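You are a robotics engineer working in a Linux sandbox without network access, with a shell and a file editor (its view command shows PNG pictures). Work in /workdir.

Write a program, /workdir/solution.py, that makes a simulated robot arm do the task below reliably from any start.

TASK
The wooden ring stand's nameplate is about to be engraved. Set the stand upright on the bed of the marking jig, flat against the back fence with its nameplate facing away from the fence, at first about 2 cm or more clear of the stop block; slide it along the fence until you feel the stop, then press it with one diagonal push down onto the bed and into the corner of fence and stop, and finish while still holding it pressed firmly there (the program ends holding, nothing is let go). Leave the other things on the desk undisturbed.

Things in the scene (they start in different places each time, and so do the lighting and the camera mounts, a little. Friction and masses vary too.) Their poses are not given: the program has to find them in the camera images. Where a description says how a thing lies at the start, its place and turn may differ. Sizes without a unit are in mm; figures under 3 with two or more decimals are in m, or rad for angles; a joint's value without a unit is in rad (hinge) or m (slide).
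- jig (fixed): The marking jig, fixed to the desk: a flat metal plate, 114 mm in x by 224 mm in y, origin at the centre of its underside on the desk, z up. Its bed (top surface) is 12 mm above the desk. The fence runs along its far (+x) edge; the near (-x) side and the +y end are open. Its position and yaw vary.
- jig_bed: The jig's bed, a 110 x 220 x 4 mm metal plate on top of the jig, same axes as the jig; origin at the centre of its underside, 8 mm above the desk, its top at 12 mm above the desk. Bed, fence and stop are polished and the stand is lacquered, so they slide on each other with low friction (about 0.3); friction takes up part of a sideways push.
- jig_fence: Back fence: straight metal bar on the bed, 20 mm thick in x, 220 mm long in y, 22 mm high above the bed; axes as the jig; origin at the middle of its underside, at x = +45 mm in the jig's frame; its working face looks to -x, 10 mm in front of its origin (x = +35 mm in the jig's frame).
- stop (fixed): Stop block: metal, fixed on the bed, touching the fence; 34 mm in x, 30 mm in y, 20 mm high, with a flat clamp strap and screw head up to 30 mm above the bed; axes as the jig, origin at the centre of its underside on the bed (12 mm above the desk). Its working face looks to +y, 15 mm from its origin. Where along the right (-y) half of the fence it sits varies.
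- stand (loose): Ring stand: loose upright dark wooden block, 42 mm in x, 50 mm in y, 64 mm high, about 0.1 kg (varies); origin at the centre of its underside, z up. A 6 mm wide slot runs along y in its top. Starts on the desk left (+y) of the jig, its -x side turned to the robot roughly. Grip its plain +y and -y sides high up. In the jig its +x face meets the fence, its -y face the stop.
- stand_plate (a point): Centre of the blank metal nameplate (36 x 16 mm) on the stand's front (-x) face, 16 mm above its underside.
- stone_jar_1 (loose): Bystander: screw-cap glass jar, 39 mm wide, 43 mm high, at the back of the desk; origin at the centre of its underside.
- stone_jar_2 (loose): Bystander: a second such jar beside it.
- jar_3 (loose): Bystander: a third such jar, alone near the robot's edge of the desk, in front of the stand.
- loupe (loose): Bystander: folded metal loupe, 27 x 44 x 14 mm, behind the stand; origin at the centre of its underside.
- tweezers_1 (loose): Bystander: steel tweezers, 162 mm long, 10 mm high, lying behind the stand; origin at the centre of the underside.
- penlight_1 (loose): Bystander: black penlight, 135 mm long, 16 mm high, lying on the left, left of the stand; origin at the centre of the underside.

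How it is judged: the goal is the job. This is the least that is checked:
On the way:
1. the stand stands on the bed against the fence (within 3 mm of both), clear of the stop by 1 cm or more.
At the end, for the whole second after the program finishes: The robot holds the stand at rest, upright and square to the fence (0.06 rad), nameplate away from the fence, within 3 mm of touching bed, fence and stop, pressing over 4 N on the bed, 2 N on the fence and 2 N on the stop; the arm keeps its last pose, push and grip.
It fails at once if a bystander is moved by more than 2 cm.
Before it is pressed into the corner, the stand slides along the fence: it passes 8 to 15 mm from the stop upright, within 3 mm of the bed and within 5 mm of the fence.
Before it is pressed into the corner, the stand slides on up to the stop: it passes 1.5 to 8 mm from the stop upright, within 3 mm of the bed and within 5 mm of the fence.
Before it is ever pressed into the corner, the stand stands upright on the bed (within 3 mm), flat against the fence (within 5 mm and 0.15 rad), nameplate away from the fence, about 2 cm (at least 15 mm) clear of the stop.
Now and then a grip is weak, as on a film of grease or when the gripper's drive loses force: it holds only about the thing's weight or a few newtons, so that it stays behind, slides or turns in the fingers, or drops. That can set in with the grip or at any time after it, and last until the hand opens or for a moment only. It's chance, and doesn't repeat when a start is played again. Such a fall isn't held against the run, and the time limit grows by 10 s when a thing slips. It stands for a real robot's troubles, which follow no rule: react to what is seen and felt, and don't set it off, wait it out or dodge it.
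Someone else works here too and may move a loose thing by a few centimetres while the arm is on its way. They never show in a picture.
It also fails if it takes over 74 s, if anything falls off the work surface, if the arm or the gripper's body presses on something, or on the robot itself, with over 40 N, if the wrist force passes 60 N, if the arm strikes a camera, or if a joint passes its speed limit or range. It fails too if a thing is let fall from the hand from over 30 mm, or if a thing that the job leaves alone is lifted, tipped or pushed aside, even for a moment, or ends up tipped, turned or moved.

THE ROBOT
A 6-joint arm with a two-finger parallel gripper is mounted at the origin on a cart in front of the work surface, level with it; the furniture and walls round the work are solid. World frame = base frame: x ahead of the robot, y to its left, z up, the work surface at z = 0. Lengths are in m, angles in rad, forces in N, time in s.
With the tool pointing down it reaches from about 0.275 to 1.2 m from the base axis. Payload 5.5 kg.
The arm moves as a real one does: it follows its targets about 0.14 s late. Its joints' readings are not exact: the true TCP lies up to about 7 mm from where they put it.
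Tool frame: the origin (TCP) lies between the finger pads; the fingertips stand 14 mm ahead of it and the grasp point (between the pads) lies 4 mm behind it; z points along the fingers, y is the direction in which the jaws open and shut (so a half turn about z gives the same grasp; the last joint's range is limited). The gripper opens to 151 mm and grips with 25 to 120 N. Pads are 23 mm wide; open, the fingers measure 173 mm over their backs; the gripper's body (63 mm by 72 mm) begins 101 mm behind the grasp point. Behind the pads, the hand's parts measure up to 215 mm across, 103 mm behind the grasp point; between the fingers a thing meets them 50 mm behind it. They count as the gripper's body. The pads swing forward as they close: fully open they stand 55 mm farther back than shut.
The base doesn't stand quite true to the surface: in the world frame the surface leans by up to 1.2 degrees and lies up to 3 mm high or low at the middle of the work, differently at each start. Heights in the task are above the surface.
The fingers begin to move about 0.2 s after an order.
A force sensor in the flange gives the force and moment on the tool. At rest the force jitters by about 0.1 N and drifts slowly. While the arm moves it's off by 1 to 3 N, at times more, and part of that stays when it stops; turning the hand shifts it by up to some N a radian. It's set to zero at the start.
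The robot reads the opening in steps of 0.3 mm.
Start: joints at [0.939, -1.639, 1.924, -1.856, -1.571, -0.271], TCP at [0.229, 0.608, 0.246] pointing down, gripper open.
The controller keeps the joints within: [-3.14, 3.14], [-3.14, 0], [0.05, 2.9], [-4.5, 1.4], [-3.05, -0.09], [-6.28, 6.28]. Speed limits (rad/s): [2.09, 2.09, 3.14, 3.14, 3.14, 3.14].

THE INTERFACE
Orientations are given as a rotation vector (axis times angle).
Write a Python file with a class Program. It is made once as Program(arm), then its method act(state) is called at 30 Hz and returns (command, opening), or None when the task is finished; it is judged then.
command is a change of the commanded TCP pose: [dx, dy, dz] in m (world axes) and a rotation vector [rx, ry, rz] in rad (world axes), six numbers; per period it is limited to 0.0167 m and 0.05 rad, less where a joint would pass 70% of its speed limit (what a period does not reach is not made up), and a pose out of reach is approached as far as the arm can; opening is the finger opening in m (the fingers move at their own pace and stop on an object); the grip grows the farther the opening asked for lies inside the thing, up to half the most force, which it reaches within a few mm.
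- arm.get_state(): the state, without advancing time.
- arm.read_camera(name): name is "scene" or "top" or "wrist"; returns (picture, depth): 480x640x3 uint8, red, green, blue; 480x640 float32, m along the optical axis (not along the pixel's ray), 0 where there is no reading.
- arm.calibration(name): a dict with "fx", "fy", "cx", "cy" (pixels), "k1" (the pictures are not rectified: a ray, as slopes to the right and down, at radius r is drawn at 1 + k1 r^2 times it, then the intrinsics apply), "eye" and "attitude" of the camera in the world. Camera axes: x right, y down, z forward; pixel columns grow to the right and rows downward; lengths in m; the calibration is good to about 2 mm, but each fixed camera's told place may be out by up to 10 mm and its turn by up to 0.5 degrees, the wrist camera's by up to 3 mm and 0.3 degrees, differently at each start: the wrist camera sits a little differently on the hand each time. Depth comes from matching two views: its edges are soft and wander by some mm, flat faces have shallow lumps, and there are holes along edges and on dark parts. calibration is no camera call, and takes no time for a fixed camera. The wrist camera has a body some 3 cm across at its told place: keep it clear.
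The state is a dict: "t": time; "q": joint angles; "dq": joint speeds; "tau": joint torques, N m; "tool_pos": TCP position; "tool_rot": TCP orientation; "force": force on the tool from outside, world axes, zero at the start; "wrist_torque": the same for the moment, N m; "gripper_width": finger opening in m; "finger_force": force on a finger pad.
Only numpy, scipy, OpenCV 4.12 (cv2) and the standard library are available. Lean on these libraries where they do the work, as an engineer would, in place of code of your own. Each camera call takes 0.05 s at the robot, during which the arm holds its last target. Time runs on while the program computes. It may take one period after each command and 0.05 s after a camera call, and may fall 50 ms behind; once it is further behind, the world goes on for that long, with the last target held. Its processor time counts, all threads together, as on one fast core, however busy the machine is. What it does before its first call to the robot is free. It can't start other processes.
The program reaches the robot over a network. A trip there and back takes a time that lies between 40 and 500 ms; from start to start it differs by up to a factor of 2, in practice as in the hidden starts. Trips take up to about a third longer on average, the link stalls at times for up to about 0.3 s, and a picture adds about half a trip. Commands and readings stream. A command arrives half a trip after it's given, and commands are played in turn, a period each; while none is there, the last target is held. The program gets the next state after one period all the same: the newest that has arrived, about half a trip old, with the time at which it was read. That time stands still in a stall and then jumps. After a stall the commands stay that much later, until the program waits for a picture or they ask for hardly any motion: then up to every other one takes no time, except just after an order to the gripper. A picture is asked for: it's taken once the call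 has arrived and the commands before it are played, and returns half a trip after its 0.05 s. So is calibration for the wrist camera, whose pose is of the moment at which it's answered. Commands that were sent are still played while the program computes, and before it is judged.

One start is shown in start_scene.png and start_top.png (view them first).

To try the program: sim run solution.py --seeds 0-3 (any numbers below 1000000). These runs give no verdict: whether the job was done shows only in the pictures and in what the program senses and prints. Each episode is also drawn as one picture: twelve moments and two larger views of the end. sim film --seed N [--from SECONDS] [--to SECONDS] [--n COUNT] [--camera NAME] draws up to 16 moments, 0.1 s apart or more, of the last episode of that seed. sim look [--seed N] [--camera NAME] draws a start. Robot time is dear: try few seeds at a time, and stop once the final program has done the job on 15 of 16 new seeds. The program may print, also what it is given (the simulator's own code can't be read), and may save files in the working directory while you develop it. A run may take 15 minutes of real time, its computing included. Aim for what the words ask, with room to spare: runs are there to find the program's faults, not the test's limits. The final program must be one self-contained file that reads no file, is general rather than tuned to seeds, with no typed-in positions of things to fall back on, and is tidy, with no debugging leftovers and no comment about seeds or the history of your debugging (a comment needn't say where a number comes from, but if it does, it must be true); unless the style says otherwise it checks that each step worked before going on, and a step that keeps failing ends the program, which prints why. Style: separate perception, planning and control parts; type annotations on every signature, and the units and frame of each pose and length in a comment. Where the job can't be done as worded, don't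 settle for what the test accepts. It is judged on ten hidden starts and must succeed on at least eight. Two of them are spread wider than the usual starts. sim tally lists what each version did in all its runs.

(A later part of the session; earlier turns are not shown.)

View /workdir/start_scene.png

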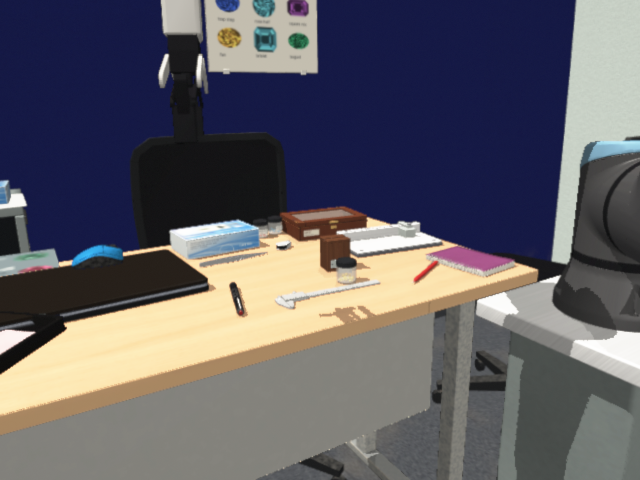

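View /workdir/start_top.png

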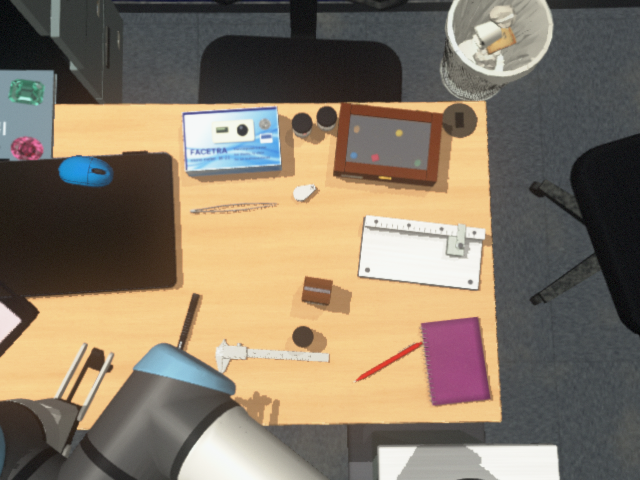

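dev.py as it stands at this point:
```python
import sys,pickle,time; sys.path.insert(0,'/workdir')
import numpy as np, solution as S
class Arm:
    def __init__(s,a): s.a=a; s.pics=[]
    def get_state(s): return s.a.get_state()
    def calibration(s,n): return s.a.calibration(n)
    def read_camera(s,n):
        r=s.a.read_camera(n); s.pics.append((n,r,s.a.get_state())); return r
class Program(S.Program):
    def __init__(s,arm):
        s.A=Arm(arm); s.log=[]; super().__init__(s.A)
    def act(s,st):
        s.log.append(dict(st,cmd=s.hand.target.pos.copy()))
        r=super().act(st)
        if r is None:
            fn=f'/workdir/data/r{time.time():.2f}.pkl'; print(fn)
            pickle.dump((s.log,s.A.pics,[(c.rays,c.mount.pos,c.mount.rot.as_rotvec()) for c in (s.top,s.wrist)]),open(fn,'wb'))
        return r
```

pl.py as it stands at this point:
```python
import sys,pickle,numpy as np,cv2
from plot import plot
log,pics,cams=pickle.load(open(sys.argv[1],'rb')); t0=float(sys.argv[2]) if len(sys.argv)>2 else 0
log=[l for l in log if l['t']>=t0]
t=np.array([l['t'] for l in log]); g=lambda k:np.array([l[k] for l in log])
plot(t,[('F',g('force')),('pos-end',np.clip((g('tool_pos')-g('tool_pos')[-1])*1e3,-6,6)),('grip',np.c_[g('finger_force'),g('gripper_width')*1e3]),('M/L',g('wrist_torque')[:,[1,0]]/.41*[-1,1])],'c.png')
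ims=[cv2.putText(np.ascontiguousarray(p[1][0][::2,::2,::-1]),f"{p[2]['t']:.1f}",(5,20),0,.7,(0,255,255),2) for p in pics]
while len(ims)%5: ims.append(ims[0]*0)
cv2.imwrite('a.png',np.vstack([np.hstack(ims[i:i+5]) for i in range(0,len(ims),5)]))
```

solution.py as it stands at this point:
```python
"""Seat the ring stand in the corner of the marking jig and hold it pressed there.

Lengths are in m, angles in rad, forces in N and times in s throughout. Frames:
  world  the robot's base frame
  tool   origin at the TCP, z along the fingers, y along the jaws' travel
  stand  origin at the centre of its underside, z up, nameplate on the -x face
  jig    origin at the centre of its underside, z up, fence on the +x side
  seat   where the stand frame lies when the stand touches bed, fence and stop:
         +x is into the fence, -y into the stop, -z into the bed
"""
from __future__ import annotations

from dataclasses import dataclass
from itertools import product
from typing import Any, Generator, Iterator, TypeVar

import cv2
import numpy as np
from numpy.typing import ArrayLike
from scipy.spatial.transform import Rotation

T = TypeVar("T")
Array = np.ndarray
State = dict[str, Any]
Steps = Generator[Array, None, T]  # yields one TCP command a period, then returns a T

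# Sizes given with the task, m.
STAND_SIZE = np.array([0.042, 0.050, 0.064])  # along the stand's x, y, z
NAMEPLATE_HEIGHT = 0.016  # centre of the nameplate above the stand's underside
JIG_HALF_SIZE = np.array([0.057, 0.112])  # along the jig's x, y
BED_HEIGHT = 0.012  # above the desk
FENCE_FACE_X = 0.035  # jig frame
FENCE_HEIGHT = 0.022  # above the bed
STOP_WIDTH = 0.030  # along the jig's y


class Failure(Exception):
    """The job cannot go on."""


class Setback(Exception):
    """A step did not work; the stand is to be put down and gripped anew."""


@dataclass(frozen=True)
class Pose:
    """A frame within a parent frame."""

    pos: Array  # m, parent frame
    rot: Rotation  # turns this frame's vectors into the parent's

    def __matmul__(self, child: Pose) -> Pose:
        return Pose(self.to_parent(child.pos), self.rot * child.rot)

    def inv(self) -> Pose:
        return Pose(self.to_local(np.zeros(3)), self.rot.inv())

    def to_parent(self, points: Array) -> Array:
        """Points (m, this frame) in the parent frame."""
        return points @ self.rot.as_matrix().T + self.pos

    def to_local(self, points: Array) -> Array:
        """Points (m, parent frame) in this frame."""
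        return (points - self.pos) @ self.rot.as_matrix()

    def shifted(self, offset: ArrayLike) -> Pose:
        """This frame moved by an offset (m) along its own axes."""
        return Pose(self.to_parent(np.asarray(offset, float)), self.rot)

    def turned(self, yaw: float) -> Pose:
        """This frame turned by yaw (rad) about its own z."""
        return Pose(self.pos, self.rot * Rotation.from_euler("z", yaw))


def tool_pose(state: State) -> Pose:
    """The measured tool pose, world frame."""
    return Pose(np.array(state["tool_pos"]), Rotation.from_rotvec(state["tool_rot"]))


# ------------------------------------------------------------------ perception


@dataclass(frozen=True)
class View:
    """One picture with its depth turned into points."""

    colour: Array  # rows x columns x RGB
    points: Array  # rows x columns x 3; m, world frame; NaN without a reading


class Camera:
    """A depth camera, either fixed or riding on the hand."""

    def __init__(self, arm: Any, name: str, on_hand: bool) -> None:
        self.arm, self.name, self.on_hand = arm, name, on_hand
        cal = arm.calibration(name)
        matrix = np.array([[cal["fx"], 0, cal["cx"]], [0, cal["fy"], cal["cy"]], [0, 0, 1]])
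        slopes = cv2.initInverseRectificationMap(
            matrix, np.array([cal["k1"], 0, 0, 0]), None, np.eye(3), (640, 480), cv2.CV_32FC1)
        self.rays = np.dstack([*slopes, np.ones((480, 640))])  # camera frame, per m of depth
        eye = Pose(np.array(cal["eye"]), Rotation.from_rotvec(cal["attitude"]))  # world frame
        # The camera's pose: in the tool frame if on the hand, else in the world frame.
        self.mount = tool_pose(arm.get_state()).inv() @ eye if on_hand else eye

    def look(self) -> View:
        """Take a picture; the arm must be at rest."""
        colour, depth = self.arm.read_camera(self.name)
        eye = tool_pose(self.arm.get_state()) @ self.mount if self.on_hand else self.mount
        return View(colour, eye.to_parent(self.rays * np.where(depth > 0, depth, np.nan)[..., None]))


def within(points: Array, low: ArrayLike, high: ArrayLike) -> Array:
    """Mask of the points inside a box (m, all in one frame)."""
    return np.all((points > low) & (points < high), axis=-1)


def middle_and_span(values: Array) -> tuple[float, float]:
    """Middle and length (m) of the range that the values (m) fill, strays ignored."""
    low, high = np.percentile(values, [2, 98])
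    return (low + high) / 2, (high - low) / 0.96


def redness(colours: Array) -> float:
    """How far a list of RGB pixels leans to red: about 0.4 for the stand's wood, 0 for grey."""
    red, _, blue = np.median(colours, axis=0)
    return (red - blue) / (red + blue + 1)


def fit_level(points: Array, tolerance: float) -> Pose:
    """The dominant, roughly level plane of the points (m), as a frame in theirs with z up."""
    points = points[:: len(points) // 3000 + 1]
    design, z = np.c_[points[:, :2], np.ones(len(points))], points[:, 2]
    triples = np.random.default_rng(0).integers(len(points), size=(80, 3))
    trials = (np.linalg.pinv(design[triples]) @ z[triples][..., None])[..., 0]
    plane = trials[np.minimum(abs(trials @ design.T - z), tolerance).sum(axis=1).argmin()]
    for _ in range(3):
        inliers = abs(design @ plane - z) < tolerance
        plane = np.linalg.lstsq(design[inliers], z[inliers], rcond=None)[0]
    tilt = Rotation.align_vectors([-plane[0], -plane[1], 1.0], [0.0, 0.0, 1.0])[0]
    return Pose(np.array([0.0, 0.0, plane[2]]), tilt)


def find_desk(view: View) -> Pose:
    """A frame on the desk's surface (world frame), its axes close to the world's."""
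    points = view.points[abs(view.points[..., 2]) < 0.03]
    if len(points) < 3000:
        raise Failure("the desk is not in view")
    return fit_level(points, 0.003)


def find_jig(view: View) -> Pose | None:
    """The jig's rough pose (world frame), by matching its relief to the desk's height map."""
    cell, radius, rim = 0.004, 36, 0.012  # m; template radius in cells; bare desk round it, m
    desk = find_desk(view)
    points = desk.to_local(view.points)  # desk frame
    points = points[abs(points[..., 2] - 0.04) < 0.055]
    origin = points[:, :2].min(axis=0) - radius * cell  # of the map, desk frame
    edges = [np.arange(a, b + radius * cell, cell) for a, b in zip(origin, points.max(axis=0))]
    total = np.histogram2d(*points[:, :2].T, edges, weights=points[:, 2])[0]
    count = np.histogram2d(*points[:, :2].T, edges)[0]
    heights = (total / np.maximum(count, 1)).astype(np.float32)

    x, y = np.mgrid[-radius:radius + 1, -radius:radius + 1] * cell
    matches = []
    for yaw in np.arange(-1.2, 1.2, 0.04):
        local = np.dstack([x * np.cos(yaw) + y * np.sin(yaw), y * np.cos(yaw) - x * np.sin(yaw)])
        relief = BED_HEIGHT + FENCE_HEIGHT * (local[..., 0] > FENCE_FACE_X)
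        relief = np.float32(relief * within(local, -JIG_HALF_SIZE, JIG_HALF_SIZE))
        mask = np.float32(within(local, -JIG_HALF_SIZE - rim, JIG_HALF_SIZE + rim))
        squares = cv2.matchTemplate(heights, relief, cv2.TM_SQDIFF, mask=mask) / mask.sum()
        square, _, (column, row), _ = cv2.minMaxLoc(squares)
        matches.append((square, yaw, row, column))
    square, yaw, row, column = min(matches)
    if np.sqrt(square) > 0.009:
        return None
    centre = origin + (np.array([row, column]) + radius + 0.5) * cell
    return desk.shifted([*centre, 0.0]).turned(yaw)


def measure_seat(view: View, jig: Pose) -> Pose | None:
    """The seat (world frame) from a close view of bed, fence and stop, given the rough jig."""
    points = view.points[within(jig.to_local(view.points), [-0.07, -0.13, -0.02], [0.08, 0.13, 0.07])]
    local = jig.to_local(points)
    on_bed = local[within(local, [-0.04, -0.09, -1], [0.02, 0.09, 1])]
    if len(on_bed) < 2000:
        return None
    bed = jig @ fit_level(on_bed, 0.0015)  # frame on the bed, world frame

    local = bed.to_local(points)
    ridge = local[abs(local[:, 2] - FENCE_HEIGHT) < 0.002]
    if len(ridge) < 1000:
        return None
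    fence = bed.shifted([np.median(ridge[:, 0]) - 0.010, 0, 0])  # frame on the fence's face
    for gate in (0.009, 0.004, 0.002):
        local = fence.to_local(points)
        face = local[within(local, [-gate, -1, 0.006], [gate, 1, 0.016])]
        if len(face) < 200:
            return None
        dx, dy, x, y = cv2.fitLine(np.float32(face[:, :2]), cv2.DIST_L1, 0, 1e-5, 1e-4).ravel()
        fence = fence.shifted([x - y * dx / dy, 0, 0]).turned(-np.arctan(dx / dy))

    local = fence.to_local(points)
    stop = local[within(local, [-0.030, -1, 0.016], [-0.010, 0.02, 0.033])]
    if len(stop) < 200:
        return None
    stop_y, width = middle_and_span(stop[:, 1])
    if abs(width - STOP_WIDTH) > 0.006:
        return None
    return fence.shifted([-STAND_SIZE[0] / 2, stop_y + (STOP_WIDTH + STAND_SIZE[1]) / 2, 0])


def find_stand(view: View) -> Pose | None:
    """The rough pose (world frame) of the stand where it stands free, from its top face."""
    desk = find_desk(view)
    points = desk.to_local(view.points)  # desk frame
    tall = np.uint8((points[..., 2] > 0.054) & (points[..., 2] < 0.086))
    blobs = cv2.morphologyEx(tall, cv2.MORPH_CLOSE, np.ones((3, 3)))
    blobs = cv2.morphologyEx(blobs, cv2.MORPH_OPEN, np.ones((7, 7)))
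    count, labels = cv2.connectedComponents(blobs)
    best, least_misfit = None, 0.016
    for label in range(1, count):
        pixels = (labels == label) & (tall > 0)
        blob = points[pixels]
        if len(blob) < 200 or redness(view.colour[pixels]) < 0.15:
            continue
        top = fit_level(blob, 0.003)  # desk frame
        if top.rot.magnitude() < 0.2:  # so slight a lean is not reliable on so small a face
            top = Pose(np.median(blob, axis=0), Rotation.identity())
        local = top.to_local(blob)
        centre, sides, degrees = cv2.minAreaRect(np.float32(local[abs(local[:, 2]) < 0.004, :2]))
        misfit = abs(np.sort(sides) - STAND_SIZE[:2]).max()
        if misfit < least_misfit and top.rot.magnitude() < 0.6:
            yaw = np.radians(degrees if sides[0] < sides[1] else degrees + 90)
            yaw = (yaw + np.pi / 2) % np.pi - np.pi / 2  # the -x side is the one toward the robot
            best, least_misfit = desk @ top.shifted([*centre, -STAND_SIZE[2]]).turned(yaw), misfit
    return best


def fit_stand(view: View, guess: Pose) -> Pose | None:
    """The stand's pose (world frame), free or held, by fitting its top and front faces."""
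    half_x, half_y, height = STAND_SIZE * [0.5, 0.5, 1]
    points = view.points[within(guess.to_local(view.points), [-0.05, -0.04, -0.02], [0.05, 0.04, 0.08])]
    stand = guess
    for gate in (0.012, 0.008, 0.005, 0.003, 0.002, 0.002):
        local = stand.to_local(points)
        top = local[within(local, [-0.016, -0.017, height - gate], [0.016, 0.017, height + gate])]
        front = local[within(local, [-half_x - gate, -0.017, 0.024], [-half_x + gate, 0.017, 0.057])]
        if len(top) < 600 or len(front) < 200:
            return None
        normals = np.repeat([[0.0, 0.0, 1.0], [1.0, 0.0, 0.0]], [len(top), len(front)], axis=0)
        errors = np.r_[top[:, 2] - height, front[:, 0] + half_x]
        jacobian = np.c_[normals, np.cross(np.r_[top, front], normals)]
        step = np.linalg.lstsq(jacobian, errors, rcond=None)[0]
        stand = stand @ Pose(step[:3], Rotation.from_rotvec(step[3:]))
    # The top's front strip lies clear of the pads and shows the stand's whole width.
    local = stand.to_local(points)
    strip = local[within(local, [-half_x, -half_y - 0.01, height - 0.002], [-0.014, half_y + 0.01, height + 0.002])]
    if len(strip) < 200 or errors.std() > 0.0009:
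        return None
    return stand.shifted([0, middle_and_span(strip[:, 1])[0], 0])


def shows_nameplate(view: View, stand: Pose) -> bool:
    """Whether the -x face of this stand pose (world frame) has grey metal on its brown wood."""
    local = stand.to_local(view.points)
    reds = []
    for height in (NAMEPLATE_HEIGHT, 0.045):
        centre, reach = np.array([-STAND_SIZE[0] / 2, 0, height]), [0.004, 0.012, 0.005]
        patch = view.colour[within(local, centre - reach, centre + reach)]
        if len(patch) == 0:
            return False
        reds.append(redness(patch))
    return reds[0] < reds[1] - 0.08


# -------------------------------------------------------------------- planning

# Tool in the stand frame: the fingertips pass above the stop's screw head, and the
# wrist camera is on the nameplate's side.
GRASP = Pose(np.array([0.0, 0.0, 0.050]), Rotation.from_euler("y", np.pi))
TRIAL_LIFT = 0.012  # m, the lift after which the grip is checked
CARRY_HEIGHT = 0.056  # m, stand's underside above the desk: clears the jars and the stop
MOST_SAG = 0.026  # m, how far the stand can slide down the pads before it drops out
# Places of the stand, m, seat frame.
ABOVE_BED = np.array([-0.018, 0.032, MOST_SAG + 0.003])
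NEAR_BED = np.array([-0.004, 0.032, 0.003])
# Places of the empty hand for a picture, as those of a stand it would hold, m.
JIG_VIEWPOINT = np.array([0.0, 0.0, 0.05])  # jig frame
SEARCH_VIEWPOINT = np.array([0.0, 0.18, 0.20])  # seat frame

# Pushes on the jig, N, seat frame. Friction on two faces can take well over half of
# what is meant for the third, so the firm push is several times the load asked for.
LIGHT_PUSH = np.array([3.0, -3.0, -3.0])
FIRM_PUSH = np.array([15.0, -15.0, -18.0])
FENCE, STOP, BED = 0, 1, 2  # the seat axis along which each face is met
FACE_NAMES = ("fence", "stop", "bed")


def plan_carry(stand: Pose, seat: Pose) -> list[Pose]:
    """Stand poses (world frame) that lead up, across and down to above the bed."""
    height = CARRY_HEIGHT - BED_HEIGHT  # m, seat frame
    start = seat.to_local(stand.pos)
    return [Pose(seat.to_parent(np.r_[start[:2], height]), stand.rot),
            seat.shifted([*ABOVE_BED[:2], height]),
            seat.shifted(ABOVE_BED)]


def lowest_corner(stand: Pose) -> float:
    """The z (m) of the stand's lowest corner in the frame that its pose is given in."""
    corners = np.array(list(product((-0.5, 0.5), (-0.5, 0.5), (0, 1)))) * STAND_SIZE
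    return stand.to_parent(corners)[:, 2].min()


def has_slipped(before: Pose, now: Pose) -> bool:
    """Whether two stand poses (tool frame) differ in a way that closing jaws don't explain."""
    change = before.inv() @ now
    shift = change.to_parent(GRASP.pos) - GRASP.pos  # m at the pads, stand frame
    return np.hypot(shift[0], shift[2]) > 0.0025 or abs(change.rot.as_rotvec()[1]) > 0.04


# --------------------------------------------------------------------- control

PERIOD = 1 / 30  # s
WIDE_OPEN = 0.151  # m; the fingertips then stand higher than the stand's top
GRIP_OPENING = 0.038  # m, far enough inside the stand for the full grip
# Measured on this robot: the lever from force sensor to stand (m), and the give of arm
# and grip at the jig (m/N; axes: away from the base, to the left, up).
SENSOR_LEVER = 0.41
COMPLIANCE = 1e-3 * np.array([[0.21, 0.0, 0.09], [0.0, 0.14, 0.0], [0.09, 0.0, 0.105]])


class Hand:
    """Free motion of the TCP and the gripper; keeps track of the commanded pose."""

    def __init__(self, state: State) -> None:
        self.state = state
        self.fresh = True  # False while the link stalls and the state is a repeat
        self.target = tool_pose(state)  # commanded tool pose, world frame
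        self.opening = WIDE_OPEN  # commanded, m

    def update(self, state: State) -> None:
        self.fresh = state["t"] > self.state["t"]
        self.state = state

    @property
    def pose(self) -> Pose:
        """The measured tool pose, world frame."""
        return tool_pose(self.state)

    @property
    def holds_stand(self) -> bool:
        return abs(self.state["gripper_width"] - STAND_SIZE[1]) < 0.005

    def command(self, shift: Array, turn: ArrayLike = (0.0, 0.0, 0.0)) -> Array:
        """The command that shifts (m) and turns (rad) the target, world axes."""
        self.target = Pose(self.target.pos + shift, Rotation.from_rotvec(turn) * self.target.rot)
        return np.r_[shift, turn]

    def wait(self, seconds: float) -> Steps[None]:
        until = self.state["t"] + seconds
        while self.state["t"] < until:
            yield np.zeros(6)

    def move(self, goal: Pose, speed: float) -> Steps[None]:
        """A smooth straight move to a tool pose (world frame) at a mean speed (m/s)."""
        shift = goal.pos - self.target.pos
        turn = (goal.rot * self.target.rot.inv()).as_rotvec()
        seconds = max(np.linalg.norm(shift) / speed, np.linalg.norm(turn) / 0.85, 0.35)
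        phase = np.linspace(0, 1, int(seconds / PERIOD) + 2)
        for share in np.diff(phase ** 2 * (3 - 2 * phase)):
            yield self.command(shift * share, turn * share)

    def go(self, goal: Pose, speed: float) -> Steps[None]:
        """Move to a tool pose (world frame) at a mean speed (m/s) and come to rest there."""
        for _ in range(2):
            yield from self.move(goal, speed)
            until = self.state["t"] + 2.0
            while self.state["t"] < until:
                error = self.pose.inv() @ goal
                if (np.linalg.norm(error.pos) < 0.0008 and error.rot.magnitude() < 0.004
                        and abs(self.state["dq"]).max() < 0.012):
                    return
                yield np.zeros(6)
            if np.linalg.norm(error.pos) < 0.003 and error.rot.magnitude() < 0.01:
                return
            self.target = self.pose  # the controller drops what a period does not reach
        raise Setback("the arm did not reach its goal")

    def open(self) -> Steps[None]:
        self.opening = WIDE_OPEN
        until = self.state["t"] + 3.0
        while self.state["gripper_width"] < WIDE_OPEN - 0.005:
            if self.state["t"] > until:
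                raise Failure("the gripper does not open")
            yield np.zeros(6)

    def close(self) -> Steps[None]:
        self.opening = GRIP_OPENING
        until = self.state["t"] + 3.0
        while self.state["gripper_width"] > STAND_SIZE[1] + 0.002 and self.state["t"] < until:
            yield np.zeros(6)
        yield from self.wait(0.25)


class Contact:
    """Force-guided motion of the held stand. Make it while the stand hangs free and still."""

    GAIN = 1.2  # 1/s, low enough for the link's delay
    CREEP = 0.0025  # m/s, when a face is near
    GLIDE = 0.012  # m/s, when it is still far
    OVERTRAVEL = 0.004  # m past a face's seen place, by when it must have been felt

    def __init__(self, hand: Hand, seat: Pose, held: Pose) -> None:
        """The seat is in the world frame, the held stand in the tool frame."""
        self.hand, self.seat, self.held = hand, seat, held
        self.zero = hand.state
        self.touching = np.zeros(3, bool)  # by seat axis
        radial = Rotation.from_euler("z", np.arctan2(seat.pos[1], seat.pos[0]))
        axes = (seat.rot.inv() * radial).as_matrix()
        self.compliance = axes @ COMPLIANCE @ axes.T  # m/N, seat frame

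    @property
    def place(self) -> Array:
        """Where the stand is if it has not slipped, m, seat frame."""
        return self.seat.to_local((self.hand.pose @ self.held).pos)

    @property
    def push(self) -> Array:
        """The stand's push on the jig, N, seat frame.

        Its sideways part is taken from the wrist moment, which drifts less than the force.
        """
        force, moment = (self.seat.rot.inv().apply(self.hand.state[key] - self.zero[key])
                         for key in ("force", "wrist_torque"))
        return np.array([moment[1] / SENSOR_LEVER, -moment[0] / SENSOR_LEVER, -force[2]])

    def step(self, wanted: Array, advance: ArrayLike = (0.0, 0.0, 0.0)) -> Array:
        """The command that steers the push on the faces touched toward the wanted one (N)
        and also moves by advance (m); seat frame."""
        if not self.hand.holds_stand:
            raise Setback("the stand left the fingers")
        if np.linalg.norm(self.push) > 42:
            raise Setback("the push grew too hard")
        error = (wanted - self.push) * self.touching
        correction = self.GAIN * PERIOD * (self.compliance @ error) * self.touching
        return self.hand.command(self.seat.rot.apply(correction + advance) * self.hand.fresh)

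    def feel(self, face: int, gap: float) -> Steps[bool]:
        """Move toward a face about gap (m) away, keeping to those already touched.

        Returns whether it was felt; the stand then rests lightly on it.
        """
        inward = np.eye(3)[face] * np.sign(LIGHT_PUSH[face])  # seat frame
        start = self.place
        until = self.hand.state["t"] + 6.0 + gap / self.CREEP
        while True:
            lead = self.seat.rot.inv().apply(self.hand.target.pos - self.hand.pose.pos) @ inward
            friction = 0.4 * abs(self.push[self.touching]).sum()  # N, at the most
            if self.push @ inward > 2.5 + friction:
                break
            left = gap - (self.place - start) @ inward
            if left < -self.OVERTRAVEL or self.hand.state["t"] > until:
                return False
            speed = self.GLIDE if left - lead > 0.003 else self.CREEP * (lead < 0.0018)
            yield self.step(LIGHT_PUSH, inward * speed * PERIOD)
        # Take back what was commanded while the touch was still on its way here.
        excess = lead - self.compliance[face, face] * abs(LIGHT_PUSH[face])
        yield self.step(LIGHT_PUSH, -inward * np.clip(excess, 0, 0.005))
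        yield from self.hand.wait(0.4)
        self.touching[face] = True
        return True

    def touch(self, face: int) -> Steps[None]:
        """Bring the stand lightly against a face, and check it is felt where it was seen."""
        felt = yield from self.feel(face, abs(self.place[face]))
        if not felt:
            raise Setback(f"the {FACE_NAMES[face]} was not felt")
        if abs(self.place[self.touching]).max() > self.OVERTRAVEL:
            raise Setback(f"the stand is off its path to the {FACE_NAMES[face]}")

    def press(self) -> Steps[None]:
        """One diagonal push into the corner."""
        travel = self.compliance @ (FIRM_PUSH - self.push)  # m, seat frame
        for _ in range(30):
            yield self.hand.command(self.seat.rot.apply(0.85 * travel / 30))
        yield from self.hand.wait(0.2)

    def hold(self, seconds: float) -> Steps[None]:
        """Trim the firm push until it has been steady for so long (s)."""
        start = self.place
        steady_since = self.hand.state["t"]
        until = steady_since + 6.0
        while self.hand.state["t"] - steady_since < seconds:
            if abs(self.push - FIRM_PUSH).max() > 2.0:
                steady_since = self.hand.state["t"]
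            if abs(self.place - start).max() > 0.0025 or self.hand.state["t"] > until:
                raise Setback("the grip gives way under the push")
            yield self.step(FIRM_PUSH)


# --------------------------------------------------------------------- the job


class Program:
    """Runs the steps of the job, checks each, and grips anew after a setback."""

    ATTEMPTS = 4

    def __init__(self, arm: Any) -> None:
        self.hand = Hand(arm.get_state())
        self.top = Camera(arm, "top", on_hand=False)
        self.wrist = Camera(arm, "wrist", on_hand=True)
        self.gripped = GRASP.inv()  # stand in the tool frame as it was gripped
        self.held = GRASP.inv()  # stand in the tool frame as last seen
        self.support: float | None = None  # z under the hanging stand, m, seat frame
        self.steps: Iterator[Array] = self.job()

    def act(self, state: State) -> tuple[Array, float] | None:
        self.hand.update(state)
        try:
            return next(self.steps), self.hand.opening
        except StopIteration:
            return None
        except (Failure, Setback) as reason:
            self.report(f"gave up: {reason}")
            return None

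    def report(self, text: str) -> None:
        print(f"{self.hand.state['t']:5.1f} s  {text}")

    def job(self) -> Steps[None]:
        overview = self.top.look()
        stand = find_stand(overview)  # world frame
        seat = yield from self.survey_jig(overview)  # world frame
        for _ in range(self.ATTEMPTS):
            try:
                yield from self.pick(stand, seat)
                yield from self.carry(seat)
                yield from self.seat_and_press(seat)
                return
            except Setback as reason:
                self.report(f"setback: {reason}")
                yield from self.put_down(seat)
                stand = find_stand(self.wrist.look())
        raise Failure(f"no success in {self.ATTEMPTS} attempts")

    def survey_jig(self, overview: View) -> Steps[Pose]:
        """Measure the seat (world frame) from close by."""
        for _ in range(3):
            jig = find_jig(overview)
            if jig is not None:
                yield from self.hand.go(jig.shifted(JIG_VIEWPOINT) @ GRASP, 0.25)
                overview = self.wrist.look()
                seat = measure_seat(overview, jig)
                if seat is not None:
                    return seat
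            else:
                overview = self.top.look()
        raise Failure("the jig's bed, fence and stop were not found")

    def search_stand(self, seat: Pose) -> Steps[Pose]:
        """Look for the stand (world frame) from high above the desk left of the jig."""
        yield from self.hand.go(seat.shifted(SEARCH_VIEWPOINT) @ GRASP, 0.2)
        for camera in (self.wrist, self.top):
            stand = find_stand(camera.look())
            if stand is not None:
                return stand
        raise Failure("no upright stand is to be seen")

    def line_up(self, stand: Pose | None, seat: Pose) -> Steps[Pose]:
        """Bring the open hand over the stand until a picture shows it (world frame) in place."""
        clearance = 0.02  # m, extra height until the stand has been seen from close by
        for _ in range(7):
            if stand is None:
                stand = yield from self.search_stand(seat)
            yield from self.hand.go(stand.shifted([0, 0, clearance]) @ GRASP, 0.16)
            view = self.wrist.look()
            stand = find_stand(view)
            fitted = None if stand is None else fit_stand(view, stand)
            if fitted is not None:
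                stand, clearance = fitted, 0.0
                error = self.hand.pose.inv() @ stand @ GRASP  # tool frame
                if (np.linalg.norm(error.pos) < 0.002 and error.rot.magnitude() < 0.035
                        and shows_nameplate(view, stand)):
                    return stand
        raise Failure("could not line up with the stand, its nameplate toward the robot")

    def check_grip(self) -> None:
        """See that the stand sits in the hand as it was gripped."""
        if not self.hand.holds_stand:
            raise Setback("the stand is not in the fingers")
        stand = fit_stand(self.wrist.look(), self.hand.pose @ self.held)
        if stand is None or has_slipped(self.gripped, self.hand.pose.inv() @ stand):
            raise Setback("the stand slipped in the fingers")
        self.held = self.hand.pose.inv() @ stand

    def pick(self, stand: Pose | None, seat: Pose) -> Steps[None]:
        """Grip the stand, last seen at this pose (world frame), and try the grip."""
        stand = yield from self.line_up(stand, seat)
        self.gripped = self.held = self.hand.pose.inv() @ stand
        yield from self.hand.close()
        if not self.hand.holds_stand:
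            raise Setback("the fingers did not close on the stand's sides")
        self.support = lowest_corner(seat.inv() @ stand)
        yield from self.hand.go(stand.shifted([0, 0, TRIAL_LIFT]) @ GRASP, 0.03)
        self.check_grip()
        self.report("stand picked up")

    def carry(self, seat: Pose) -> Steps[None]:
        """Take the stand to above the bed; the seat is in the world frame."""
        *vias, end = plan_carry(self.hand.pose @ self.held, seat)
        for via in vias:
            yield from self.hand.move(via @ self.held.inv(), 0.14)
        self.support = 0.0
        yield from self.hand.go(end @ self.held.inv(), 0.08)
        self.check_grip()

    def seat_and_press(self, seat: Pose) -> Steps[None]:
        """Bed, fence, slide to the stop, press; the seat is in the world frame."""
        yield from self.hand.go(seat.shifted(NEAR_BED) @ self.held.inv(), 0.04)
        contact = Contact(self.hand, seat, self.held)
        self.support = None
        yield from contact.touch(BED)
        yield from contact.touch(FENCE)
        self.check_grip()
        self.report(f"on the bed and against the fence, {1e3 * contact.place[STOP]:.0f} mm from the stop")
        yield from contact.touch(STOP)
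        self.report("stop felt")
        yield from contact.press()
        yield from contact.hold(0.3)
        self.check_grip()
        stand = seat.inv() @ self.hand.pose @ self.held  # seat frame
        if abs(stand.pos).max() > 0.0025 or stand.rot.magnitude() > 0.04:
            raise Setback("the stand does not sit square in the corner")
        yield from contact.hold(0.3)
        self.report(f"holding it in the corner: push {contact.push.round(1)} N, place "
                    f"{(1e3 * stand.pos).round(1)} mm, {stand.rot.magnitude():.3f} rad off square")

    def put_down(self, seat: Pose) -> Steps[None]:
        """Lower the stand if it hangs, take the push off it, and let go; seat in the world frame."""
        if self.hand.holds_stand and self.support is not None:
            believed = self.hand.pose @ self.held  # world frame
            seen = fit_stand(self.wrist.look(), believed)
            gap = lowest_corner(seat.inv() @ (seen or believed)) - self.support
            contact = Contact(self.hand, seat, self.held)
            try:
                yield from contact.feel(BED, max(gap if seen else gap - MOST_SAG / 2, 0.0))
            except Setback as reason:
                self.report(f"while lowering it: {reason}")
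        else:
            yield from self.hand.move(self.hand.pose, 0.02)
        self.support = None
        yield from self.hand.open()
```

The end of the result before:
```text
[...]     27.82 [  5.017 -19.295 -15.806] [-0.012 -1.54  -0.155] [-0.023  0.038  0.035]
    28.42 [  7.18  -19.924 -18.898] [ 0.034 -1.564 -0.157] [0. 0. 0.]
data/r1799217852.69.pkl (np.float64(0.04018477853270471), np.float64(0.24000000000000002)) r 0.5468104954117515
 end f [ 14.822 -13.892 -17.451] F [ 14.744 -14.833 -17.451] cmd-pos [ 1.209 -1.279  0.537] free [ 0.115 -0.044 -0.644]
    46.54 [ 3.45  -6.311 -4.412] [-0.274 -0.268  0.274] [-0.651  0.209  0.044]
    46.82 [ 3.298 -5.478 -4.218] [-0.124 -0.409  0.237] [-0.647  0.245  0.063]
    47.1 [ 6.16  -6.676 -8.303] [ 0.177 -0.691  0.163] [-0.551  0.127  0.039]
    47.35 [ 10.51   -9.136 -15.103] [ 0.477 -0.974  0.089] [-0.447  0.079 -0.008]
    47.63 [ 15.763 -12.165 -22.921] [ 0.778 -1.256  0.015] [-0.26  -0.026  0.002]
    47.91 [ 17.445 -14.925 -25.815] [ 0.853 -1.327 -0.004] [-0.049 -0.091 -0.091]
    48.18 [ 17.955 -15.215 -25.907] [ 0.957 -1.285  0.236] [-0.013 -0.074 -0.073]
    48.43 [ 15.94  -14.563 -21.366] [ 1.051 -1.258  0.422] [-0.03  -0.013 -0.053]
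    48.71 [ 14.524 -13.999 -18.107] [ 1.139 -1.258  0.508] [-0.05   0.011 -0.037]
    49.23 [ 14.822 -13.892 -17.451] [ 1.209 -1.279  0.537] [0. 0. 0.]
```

```bash
cd /workdir; cat > ed.py <<'E'
class Ed:
    def __enter__(s): s.s=open('solution.py').read(); return s.rep
    def rep(s,a,b):
        assert s.s.count(a)==1,a
        s.s=s.s.replace(a,b)
    def __exit__(s,e,*a):
        if e is None: open('solution.py','w').write(s.s)
E
python3 - <<'E'
from ed import Ed
with Ed() as rep:
    rep("[0.0, 0.14, 0.0], [0.09, 0.0, 0.105]","[0.0, 0.11, 0.0], [0.09, 0.0, 0.07]")
    rep("CREEP = 0.0025","CREEP = 0.002")
    rep("(lead < 0.0018)","(lead < 0.0012)")
    rep('''            lead = self.seat.rot.inv().apply(self.hand.target.pos - self.hand.pose.pos) @ inward
''','''            lead = self.lead @ inward
''')
    rep('''    @property
    def push(self)''','''    @property
    def lead(self) -> Array:
        """How far the commanded TCP is ahead of the measured one, m, seat frame."""
        return self.seat.rot.inv().apply(self.hand.target.pos - self.hand.pose.pos)

    @property
    def push(self)''')
    rep('''        excess = lead - self.compliance[face, face] * abs(LIGHT_PUSH[face])
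        yield self.step(LIGHT_PUSH, -inward * np.clip(excess, 0, 0.005))
        yield from self.hand.wait(0.4)
        self.touching[face] = True
''','''        self.touching[face] = True
        light_lead = self.compliance @ (0.5 * LIGHT_PUSH * self.touching)
        yield self.hand.command(self.seat.rot.apply((light_lead - self.lead) * self.touching))
        yield from self.hand.wait(0.5)
''')
    rep('''    def press(self) -> Steps[None]:
        """One diagonal push into the corner."""
        travel = self.compliance @ (FIRM_PUSH - self.push)  # m, seat frame
        for _ in range(30):
            yield self.hand.command(self.seat.rot.apply(0.85 * travel / 30))
        yield from self.hand.wait(0.2)

    def hold(self, seconds: float) -> Steps[None]:
        """Trim the firm push until it has been steady for so long (s)."""
''','''    def press(self) -> Steps[None]:
        """Push diagonally into the corner until the push is firm and steady."""
''')
    rep("steady_since < seconds","steady_since < 0.4")
    rep("steady_since + 6.0","steady_since + 7.0")
    rep('''        yield from contact.hold(0.3)
        self.check_grip()''','''        self.check_grip()''')
    rep("contact.hold(0.3)","contact.press()")
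    rep('''    def command(self, shift''','''    def require_grip(self) -> None:
        if not self.holds_stand:
            raise Setback("the stand is not in the fingers")
        if self.state["finger_force"] < 20:
            raise Setback("the fingers have lost their force")

    def command(self, shift''')
    rep('''        if not self.hand.holds_stand:
            raise Setback("the stand left the fingers")
        if np.linalg''','''        if not self.hand.holds_stand:
            raise Setback("the stand left the fingers")
        if  np.linalg''')
    rep("if  np","if np")
    rep('''        if not self.hand.holds_stand:
            raise Setback("the stand is not in the fingers")
        stand = fit''','''        self.hand.require_grip()
        stand = fit''')
    rep('''        if not self.hand.holds_stand:
            raise Setback("the fingers did not close on the stand's sides")
''','''        self.hand.require_grip()
''')
    rep('''        yield from self.hand.go(stand.shifted([0, 0, TRIAL_LIFT]) @ GRASP, 0.03)
        self.check_grip()
''','''        lifted = Pose(self.hand.target.pos + seat.rot.apply(TRIAL_LIFT), self.hand.target.rot)
        yield from self.hand.go(lifted, 0.03)
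        self.check_grip()
        # The jaws centre the stand, which shows how far the camera is off to the side.
        self.grasp = GRASP.shifted([0, -self.held.pos[1], 0])
''')
    rep('''TRIAL_LIFT = 0.012  # m, the lift after which the grip is checked
''','''# The lift after which the grip is checked, m, seat frame; it leans away from fence and stop.
TRIAL_LIFT = np.array([-0.002, 0.002, 0.012])
''')
    rep('''        self.gripped = GRASP.inv()''','''        self.grasp = GRASP  # tool in the stand frame, as the wrist camera measures it
        self.gripped = GRASP.inv()''')
    rep('''        clearance = 0.02  # m, extra height until the stand has been seen from close by
''','')
    rep('''            yield from self.hand.go(stand.shifted([0, 0, clearance]) @ GRASP, 0.16)
''','''            far = np.linalg.norm((stand @ self.grasp).pos - self.hand.target.pos) > 0.08
            yield from self.hand.go(stand.shifted([0, 0, 0.02 if far else 0]) @ self.grasp, 0.16)
''')
    rep("stand, clearance = fitted, 0.0","stand = fitted")
    rep("self.hand.pose.inv() @ stand @ GRASP","self.hand.pose.inv() @ stand @ self.grasp")
E
sim run dev.py --seeds 3-8
```

```text
seed 3: ran (29.73 s, 0.66 s of it while the program computed)
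  peaks (forces smoothed over 0.04 s; joint_speed as a share of its limit): {'wrist_N': 29.57, 'joint_speed': 0.6}; upsets: ['stand was moved 25 mm at 2.1 s']
  printed:
      9.9 s  stand picked up
     19.4 s  on the bed and against the fence, 32 mm from the stop
     25.3 s  stop felt
     28.2 s  holding it in the corner: push [ 15.  -14.5 -18.9] N, place [-0.2 -0.4 -0.1] mm, 0.004 rad off square
    /workdir/data/r1799217946.49.pkl
seed 4: ran (28.07 s, 0.63 s of it while the program computed)
  peaks (forces smoothed over 0.04 s; joint_speed as a share of its limit): {'wrist_N': 29.35, 'joint_speed': 0.62}
  printed:
      9.7 s  stand picked up
     18.6 s  on the bed and against the fence, 32 mm from the stop
     23.6 s  stop felt
     26.6 s  holding it in the corner: push [ 15.1 -14.4 -19.1] N, place [-0.5  0.8 -0.3] mm, 0.017 rad off square
    /workdir/data/r1799217948.19.pkl
seed 5: ran (48.11 s, 0.76 s of it while the program computed)
  peaks (forces smoothed over 0.04 s; joint_speed as a share of its limit): {'wrist_N': 28.92, 'joint_speed': 0.59}
  printed:
     12.2 s  stand picked up
     24.2 s  setback: the fence was not felt
     29.4 s  stand picked up
     37.7 s  on the bed and against the fence, 32 mm from the stop
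     43.6 s  stop felt
     46.6 s  holding it in the corner: push [ 15.  -14.6 -18.9] N, place [-0.2 -0.3  0. ] mm, 0.007 rad off square
    /workdir/data/r1799217962.24.pkl
seed 6: ran (29.27 s, 0.62 s of it while the program computed)
  peaks (forces smoothed over 0.04 s; joint_speed as a share of its limit): {'wrist_N': 28.3, 'joint_speed': 0.59}
  printed:
      9.9 s  stand picked up
     19.4 s  on the bed and against the fence, 32 mm from the stop
     24.9 s  stop felt
     27.8 s  holding it in the corner: push [ 15.1 -14.4 -19.4] N, place [-0.6  0.4 -0.4] mm, 0.020 rad off square
    /workdir/data/r1799217947.87.pkl
seed 7: ran (31.71 s, 0.62 s of it while the program computed)
  peaks (forces smoothed over 0.04 s; joint_speed as a share of its limit): {'wrist_N': 28.04, 'joint_speed': 0.6}
  printed:
     12.9 s  stand picked up
     22.7 s  on the bed and against the fence, 32 mm from the stop
     27.9 s  stop felt
     30.2 s  holding it in the corner: push [ 15.  -14.2 -19.3] N, place [-0.6  0.9  0.1] mm, 0.017 rad off square
    /workdir/data/r1799217972.77.pkl
seed 8: ran (30.56 s, 0.62 s of it while the program computed)
  peaks (forces smoothed over 0.04 s; joint_speed as a share of its limit): {'wrist_N': 28.57, 'joint_speed': 0.62}; upsets: ['stand was moved 16 mm at 2.4 s']
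  printed:
     10.4 s  stand picked up
     20.1 s  on the bed and against the fence, 32 mm from the stop
     26.0 s  stop felt
     29.1 s  holding it in the corner: push [ 15.1 -14.4 -19.1] N, place [-0.1 -0.4 -0.7] mm, 0.014 rad off square
    /workdir/data/r1799217974.69.pkl
seed 3 drawn, picture: /workdir/pics/film_16_3.png
seed 4 drawn, picture: /workdir/pics/film_16_4.png
seed 5 drawn, picture: /workdir/pics/film_16_5.png
seed 6 drawn, picture: /workdir/pics/film_16_6.png
seed 7 drawn, picture: /workdir/pics/film_16_7.png
seed 8 drawn, picture: /workdir/pics/film_16_8.png
6 run
```

```bash
cd /workdir; python3 pl.py data/r1799217962.24.pkl 8
```

View /workdir/c.png

View /workdir/a.png

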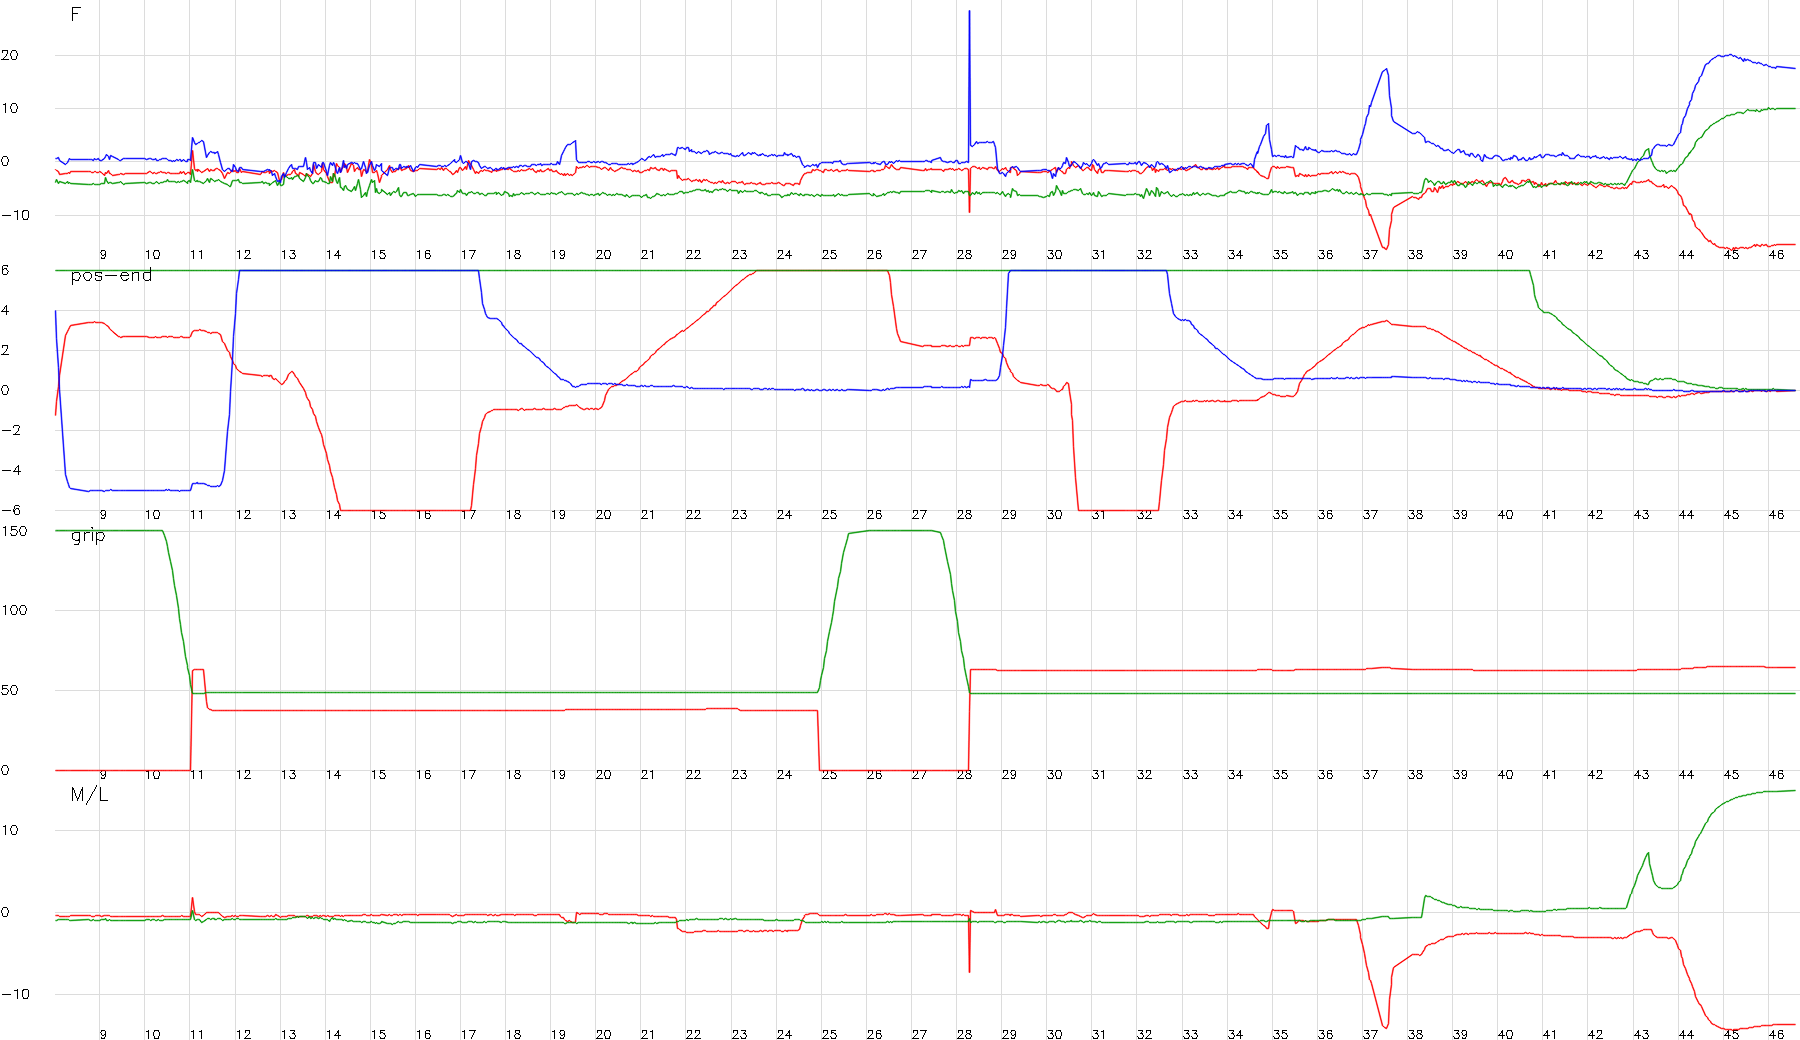

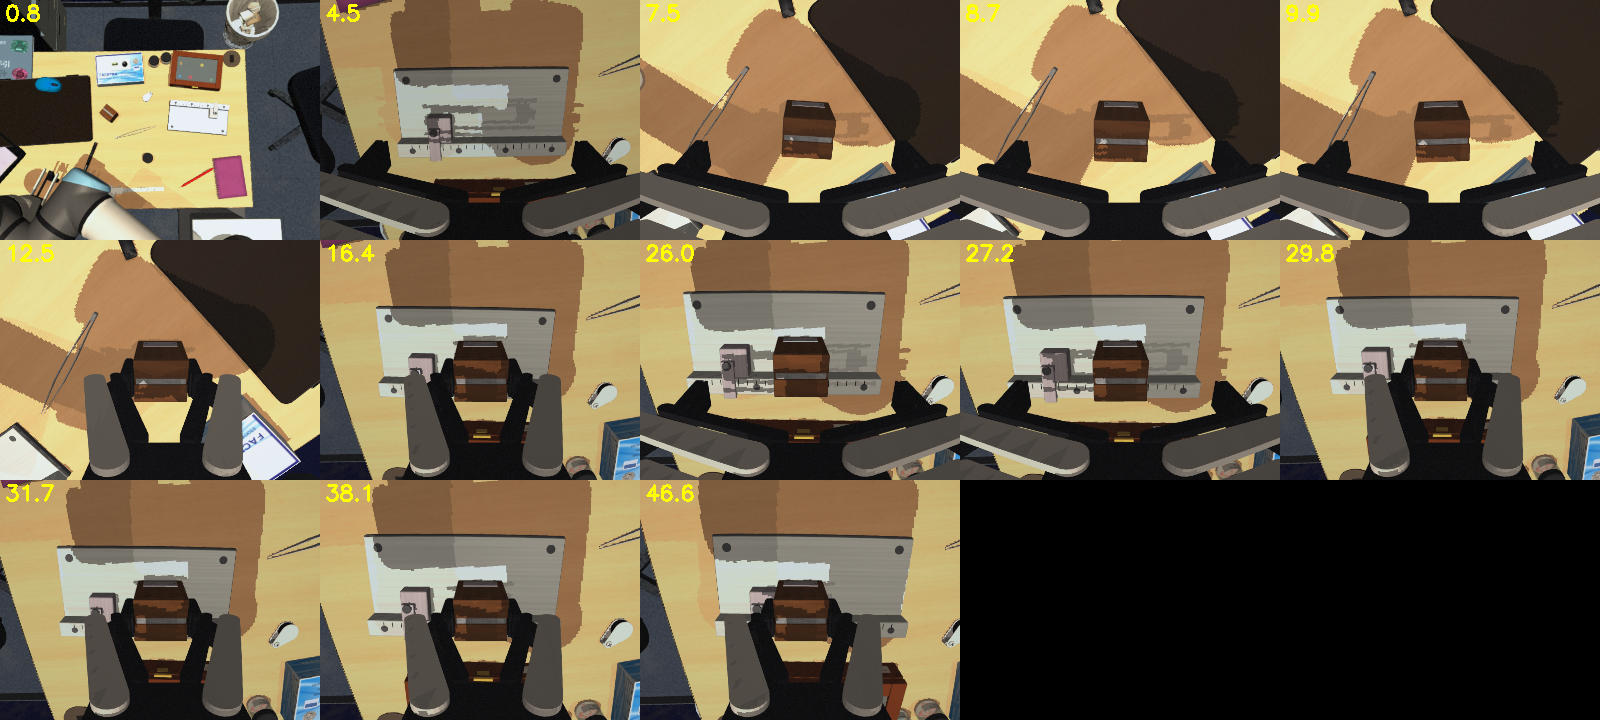

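```bash
cd /workdir; python3 - <<'E'
from ed import Ed
with Ed() as rep:
    rep("CREEP = 0.002 ","CREEP = 0.0015 ")
    rep("left - lead > 0.003 ","left - lead > 0.0025 ")
    rep('''self.state["finger_force"] < 20:
            raise Setback("the fingers have lost their force")''','''self.state["finger_force"] < LEAST_GRIP:
            raise Setback("the grip has gone weak")''')
    rep('''GRIP_OPENING = 0.038  # m, far enough inside the stand for the full grip
''','''GRIP_OPENING = 0.038  # m, far enough inside the stand for the full grip of 60 N
LEAST_GRIP = 50.0  # N on a pad
''')
    rep('''        self.opening = GRIP_OPENING
        until = self.state["t"] + 3.0
        while self.state["gripper_width"] > STAND_SIZE[1] + 0.002 and self.state["t"] < until:
            yield np.zeros(6)
        yield from self.wait(0.25)
''','''        """Close on the stand, the last part slowly so as not to knock it."""
        self.opening = STAND_SIZE[1] + 0.010
        until = self.state["t"] + 3.0
        while self.state["t"] < until and self.state["finger_force"] < LEAST_GRIP:
            if self.state["gripper_width"] < 2 * STAND_SIZE[1]:
                self.opening = max(self.opening - 0.001, GRIP_OPENING)
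            yield np.zeros(6)
        self.opening = GRIP_OPENING
        yield from self.wait(0.3)
''')
    rep('''        *vias, end = plan_carry(self.hand.pose @ self.held, seat)
        for via in vias:
            yield from self.hand.move(via @ self.held.inv(), 0.14)
        self.support = 0.0
        yield from self.hand.go(end @ self.held.inv(), 0.08)
''','''        up, across, down = plan_carry(self.hand.pose @ self.held, seat)
        yield from self.hand.move(up @ self.held.inv(), 0.1)
        self.hand.require_grip()  # from here on the bed is the only clear place to put it down
        yield from self.hand.move(across @ self.held.inv(), 0.14)
        self.support = 0.0
        yield from self.hand.go(down @ self.held.inv(), 0.08)
''')
    rep('''        if self.hand.holds_stand and self.support is not None:
            believed = self.hand.pose @ self.held  # world frame
            seen = fit_stand(self.wrist.look(), believed)
            gap = lowest_corner(seat.inv() @ (seen or believed)) - self.support
            contact = Contact(self.hand, seat, self.held)
            try:
                yield from contact.feel(BED, max(gap if seen else gap - MOST_SAG / 2, 0.0))
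            except Setback as reason:
                self.report(f"while lowering it: {reason}")
        else:
            yield from self.hand.move(self.hand.pose, 0.02)
        self.support = None
        yield from self.hand.open()
''','''        if self.support is None:
            yield from self.hand.move(self.hand.pose, 0.02)
        else:
            try:
                yield from self.lower(seat, self.support)
            except Setback as reason:
                self.report(f"while lowering it: {reason}")
        self.support = None
        yield from self.hand.open()

    def lower(self, seat: Pose, support: float) -> Steps[None]:
        """Lower the stand onto a surface at this z (m, seat frame); seat in the world frame."""
        yield from self.hand.go(self.hand.target, 0.05)
        if not self.hand.holds_stand:
            return
        view = self.wrist.look()
        believed = self.hand.pose @ self.held  # world frame
        seen = fit_stand(view, believed) or fit_stand(view, believed.shifted([0, 0, -MOST_SAG / 2]))
        gap = max(lowest_corner(seat.inv() @ (seen or believed)) - support, 0.0)
        free = max(gap - (0.002 if seen else MOST_SAG), 0.0)  # m of the gap that is surely clear
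        lowered = Pose(self.hand.target.pos - seat.rot.apply([0, 0, free]), self.hand.target.rot)
        yield from self.hand.go(lowered, 0.05)
        yield from Contact(self.hand, seat, self.held).feel(BED, gap - free)
''')
E
cat > drop.py <<'E'
import sys; sys.path.insert(0,'/workdir')
import dev
class Program(dev.Program):
    "test only: lets go once, part-way through the carry"
    n=None; done=False
    def carry(s,seat):
        if not s.done: s.n=0; s.done=True
        yield from super().carry(seat)
    def act(s,st):
        r=super().act(st)
        if r is not None and s.n is not None:
            s.n+=1
            if 30<s.n<45: return r[0],0.053
        return r
E
sim run drop.py --seeds 9-11
```

```text
seed 9: ran (39.67 s, 0.64 s of it while the program computed)
  peaks (forces smoothed over 0.04 s; joint_speed as a share of its limit): {'wrist_N': 28.03, 'joint_speed': 0.6}; upsets: ['stand was moved 22 mm at 2.5 s']
  printed:
     12.3 s  stand picked up
     15.0 s  setback: the stand is not in the fingers
     20.7 s  stand picked up
     29.4 s  on the bed and against the fence, 32 mm from the stop
     35.7 s  stop felt
     38.2 s  holding it in the corner: push [ 15.2 -14.2 -19.2] N, place [-0.3 -1.   0.1] mm, 0.011 rad off square
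    /workdir/data/r1799218056.16.pkl
seed 10: ran (59.53 s, 0.82 s of it while the program computed)
  peaks (forces smoothed over 0.04 s; joint_speed as a share of its limit): {'wrist_N': 28.62, 'joint_speed': 0.59}
  printed:
     10.0 s  setback: the grip has gone weak
     15.6 s  setback: the grip has gone weak
     25.3 s  stand picked up
     29.0 s  setback: the stand is not in the fingers
     38.9 s  stand picked up
     48.5 s  on the bed and against the fence, 32 mm from the stop
     55.0 s  stop felt
     58.0 s  holding it in the corner: push [ 15.1 -14.4 -19.1] N, place [-0.6 -0.4 -0.4] mm, 0.006 rad off square
    /workdir/data/r1799218071.48.pkl
seed 11: ran (42.57 s, 0.65 s of it while the program computed)
  peaks (forces smoothed over 0.04 s; joint_speed as a share of its limit): {'wrist_N': 28.11, 'joint_speed': 0.56}
  printed:
     10.6 s  stand picked up
     14.1 s  setback: the stand is not in the fingers
     23.7 s  stand picked up
     33.4 s  on the bed and against the fence, 32 mm from the stop
     38.7 s  stop felt
     41.1 s  holding it in the corner: push [ 15.  -14.2 -19.7] N, place [-0.8  0.9 -0.2] mm, 0.012 rad off square
    /workdir/data/r1799218055.34.pkl
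seed 9 drawn, picture: /workdir/pics/film_19_9.png
seed 10 drawn, picture: /workdir/pics/film_19_10.png
seed 11 drawn, picture: /workdir/pics/film_19_11.png
3 run
```

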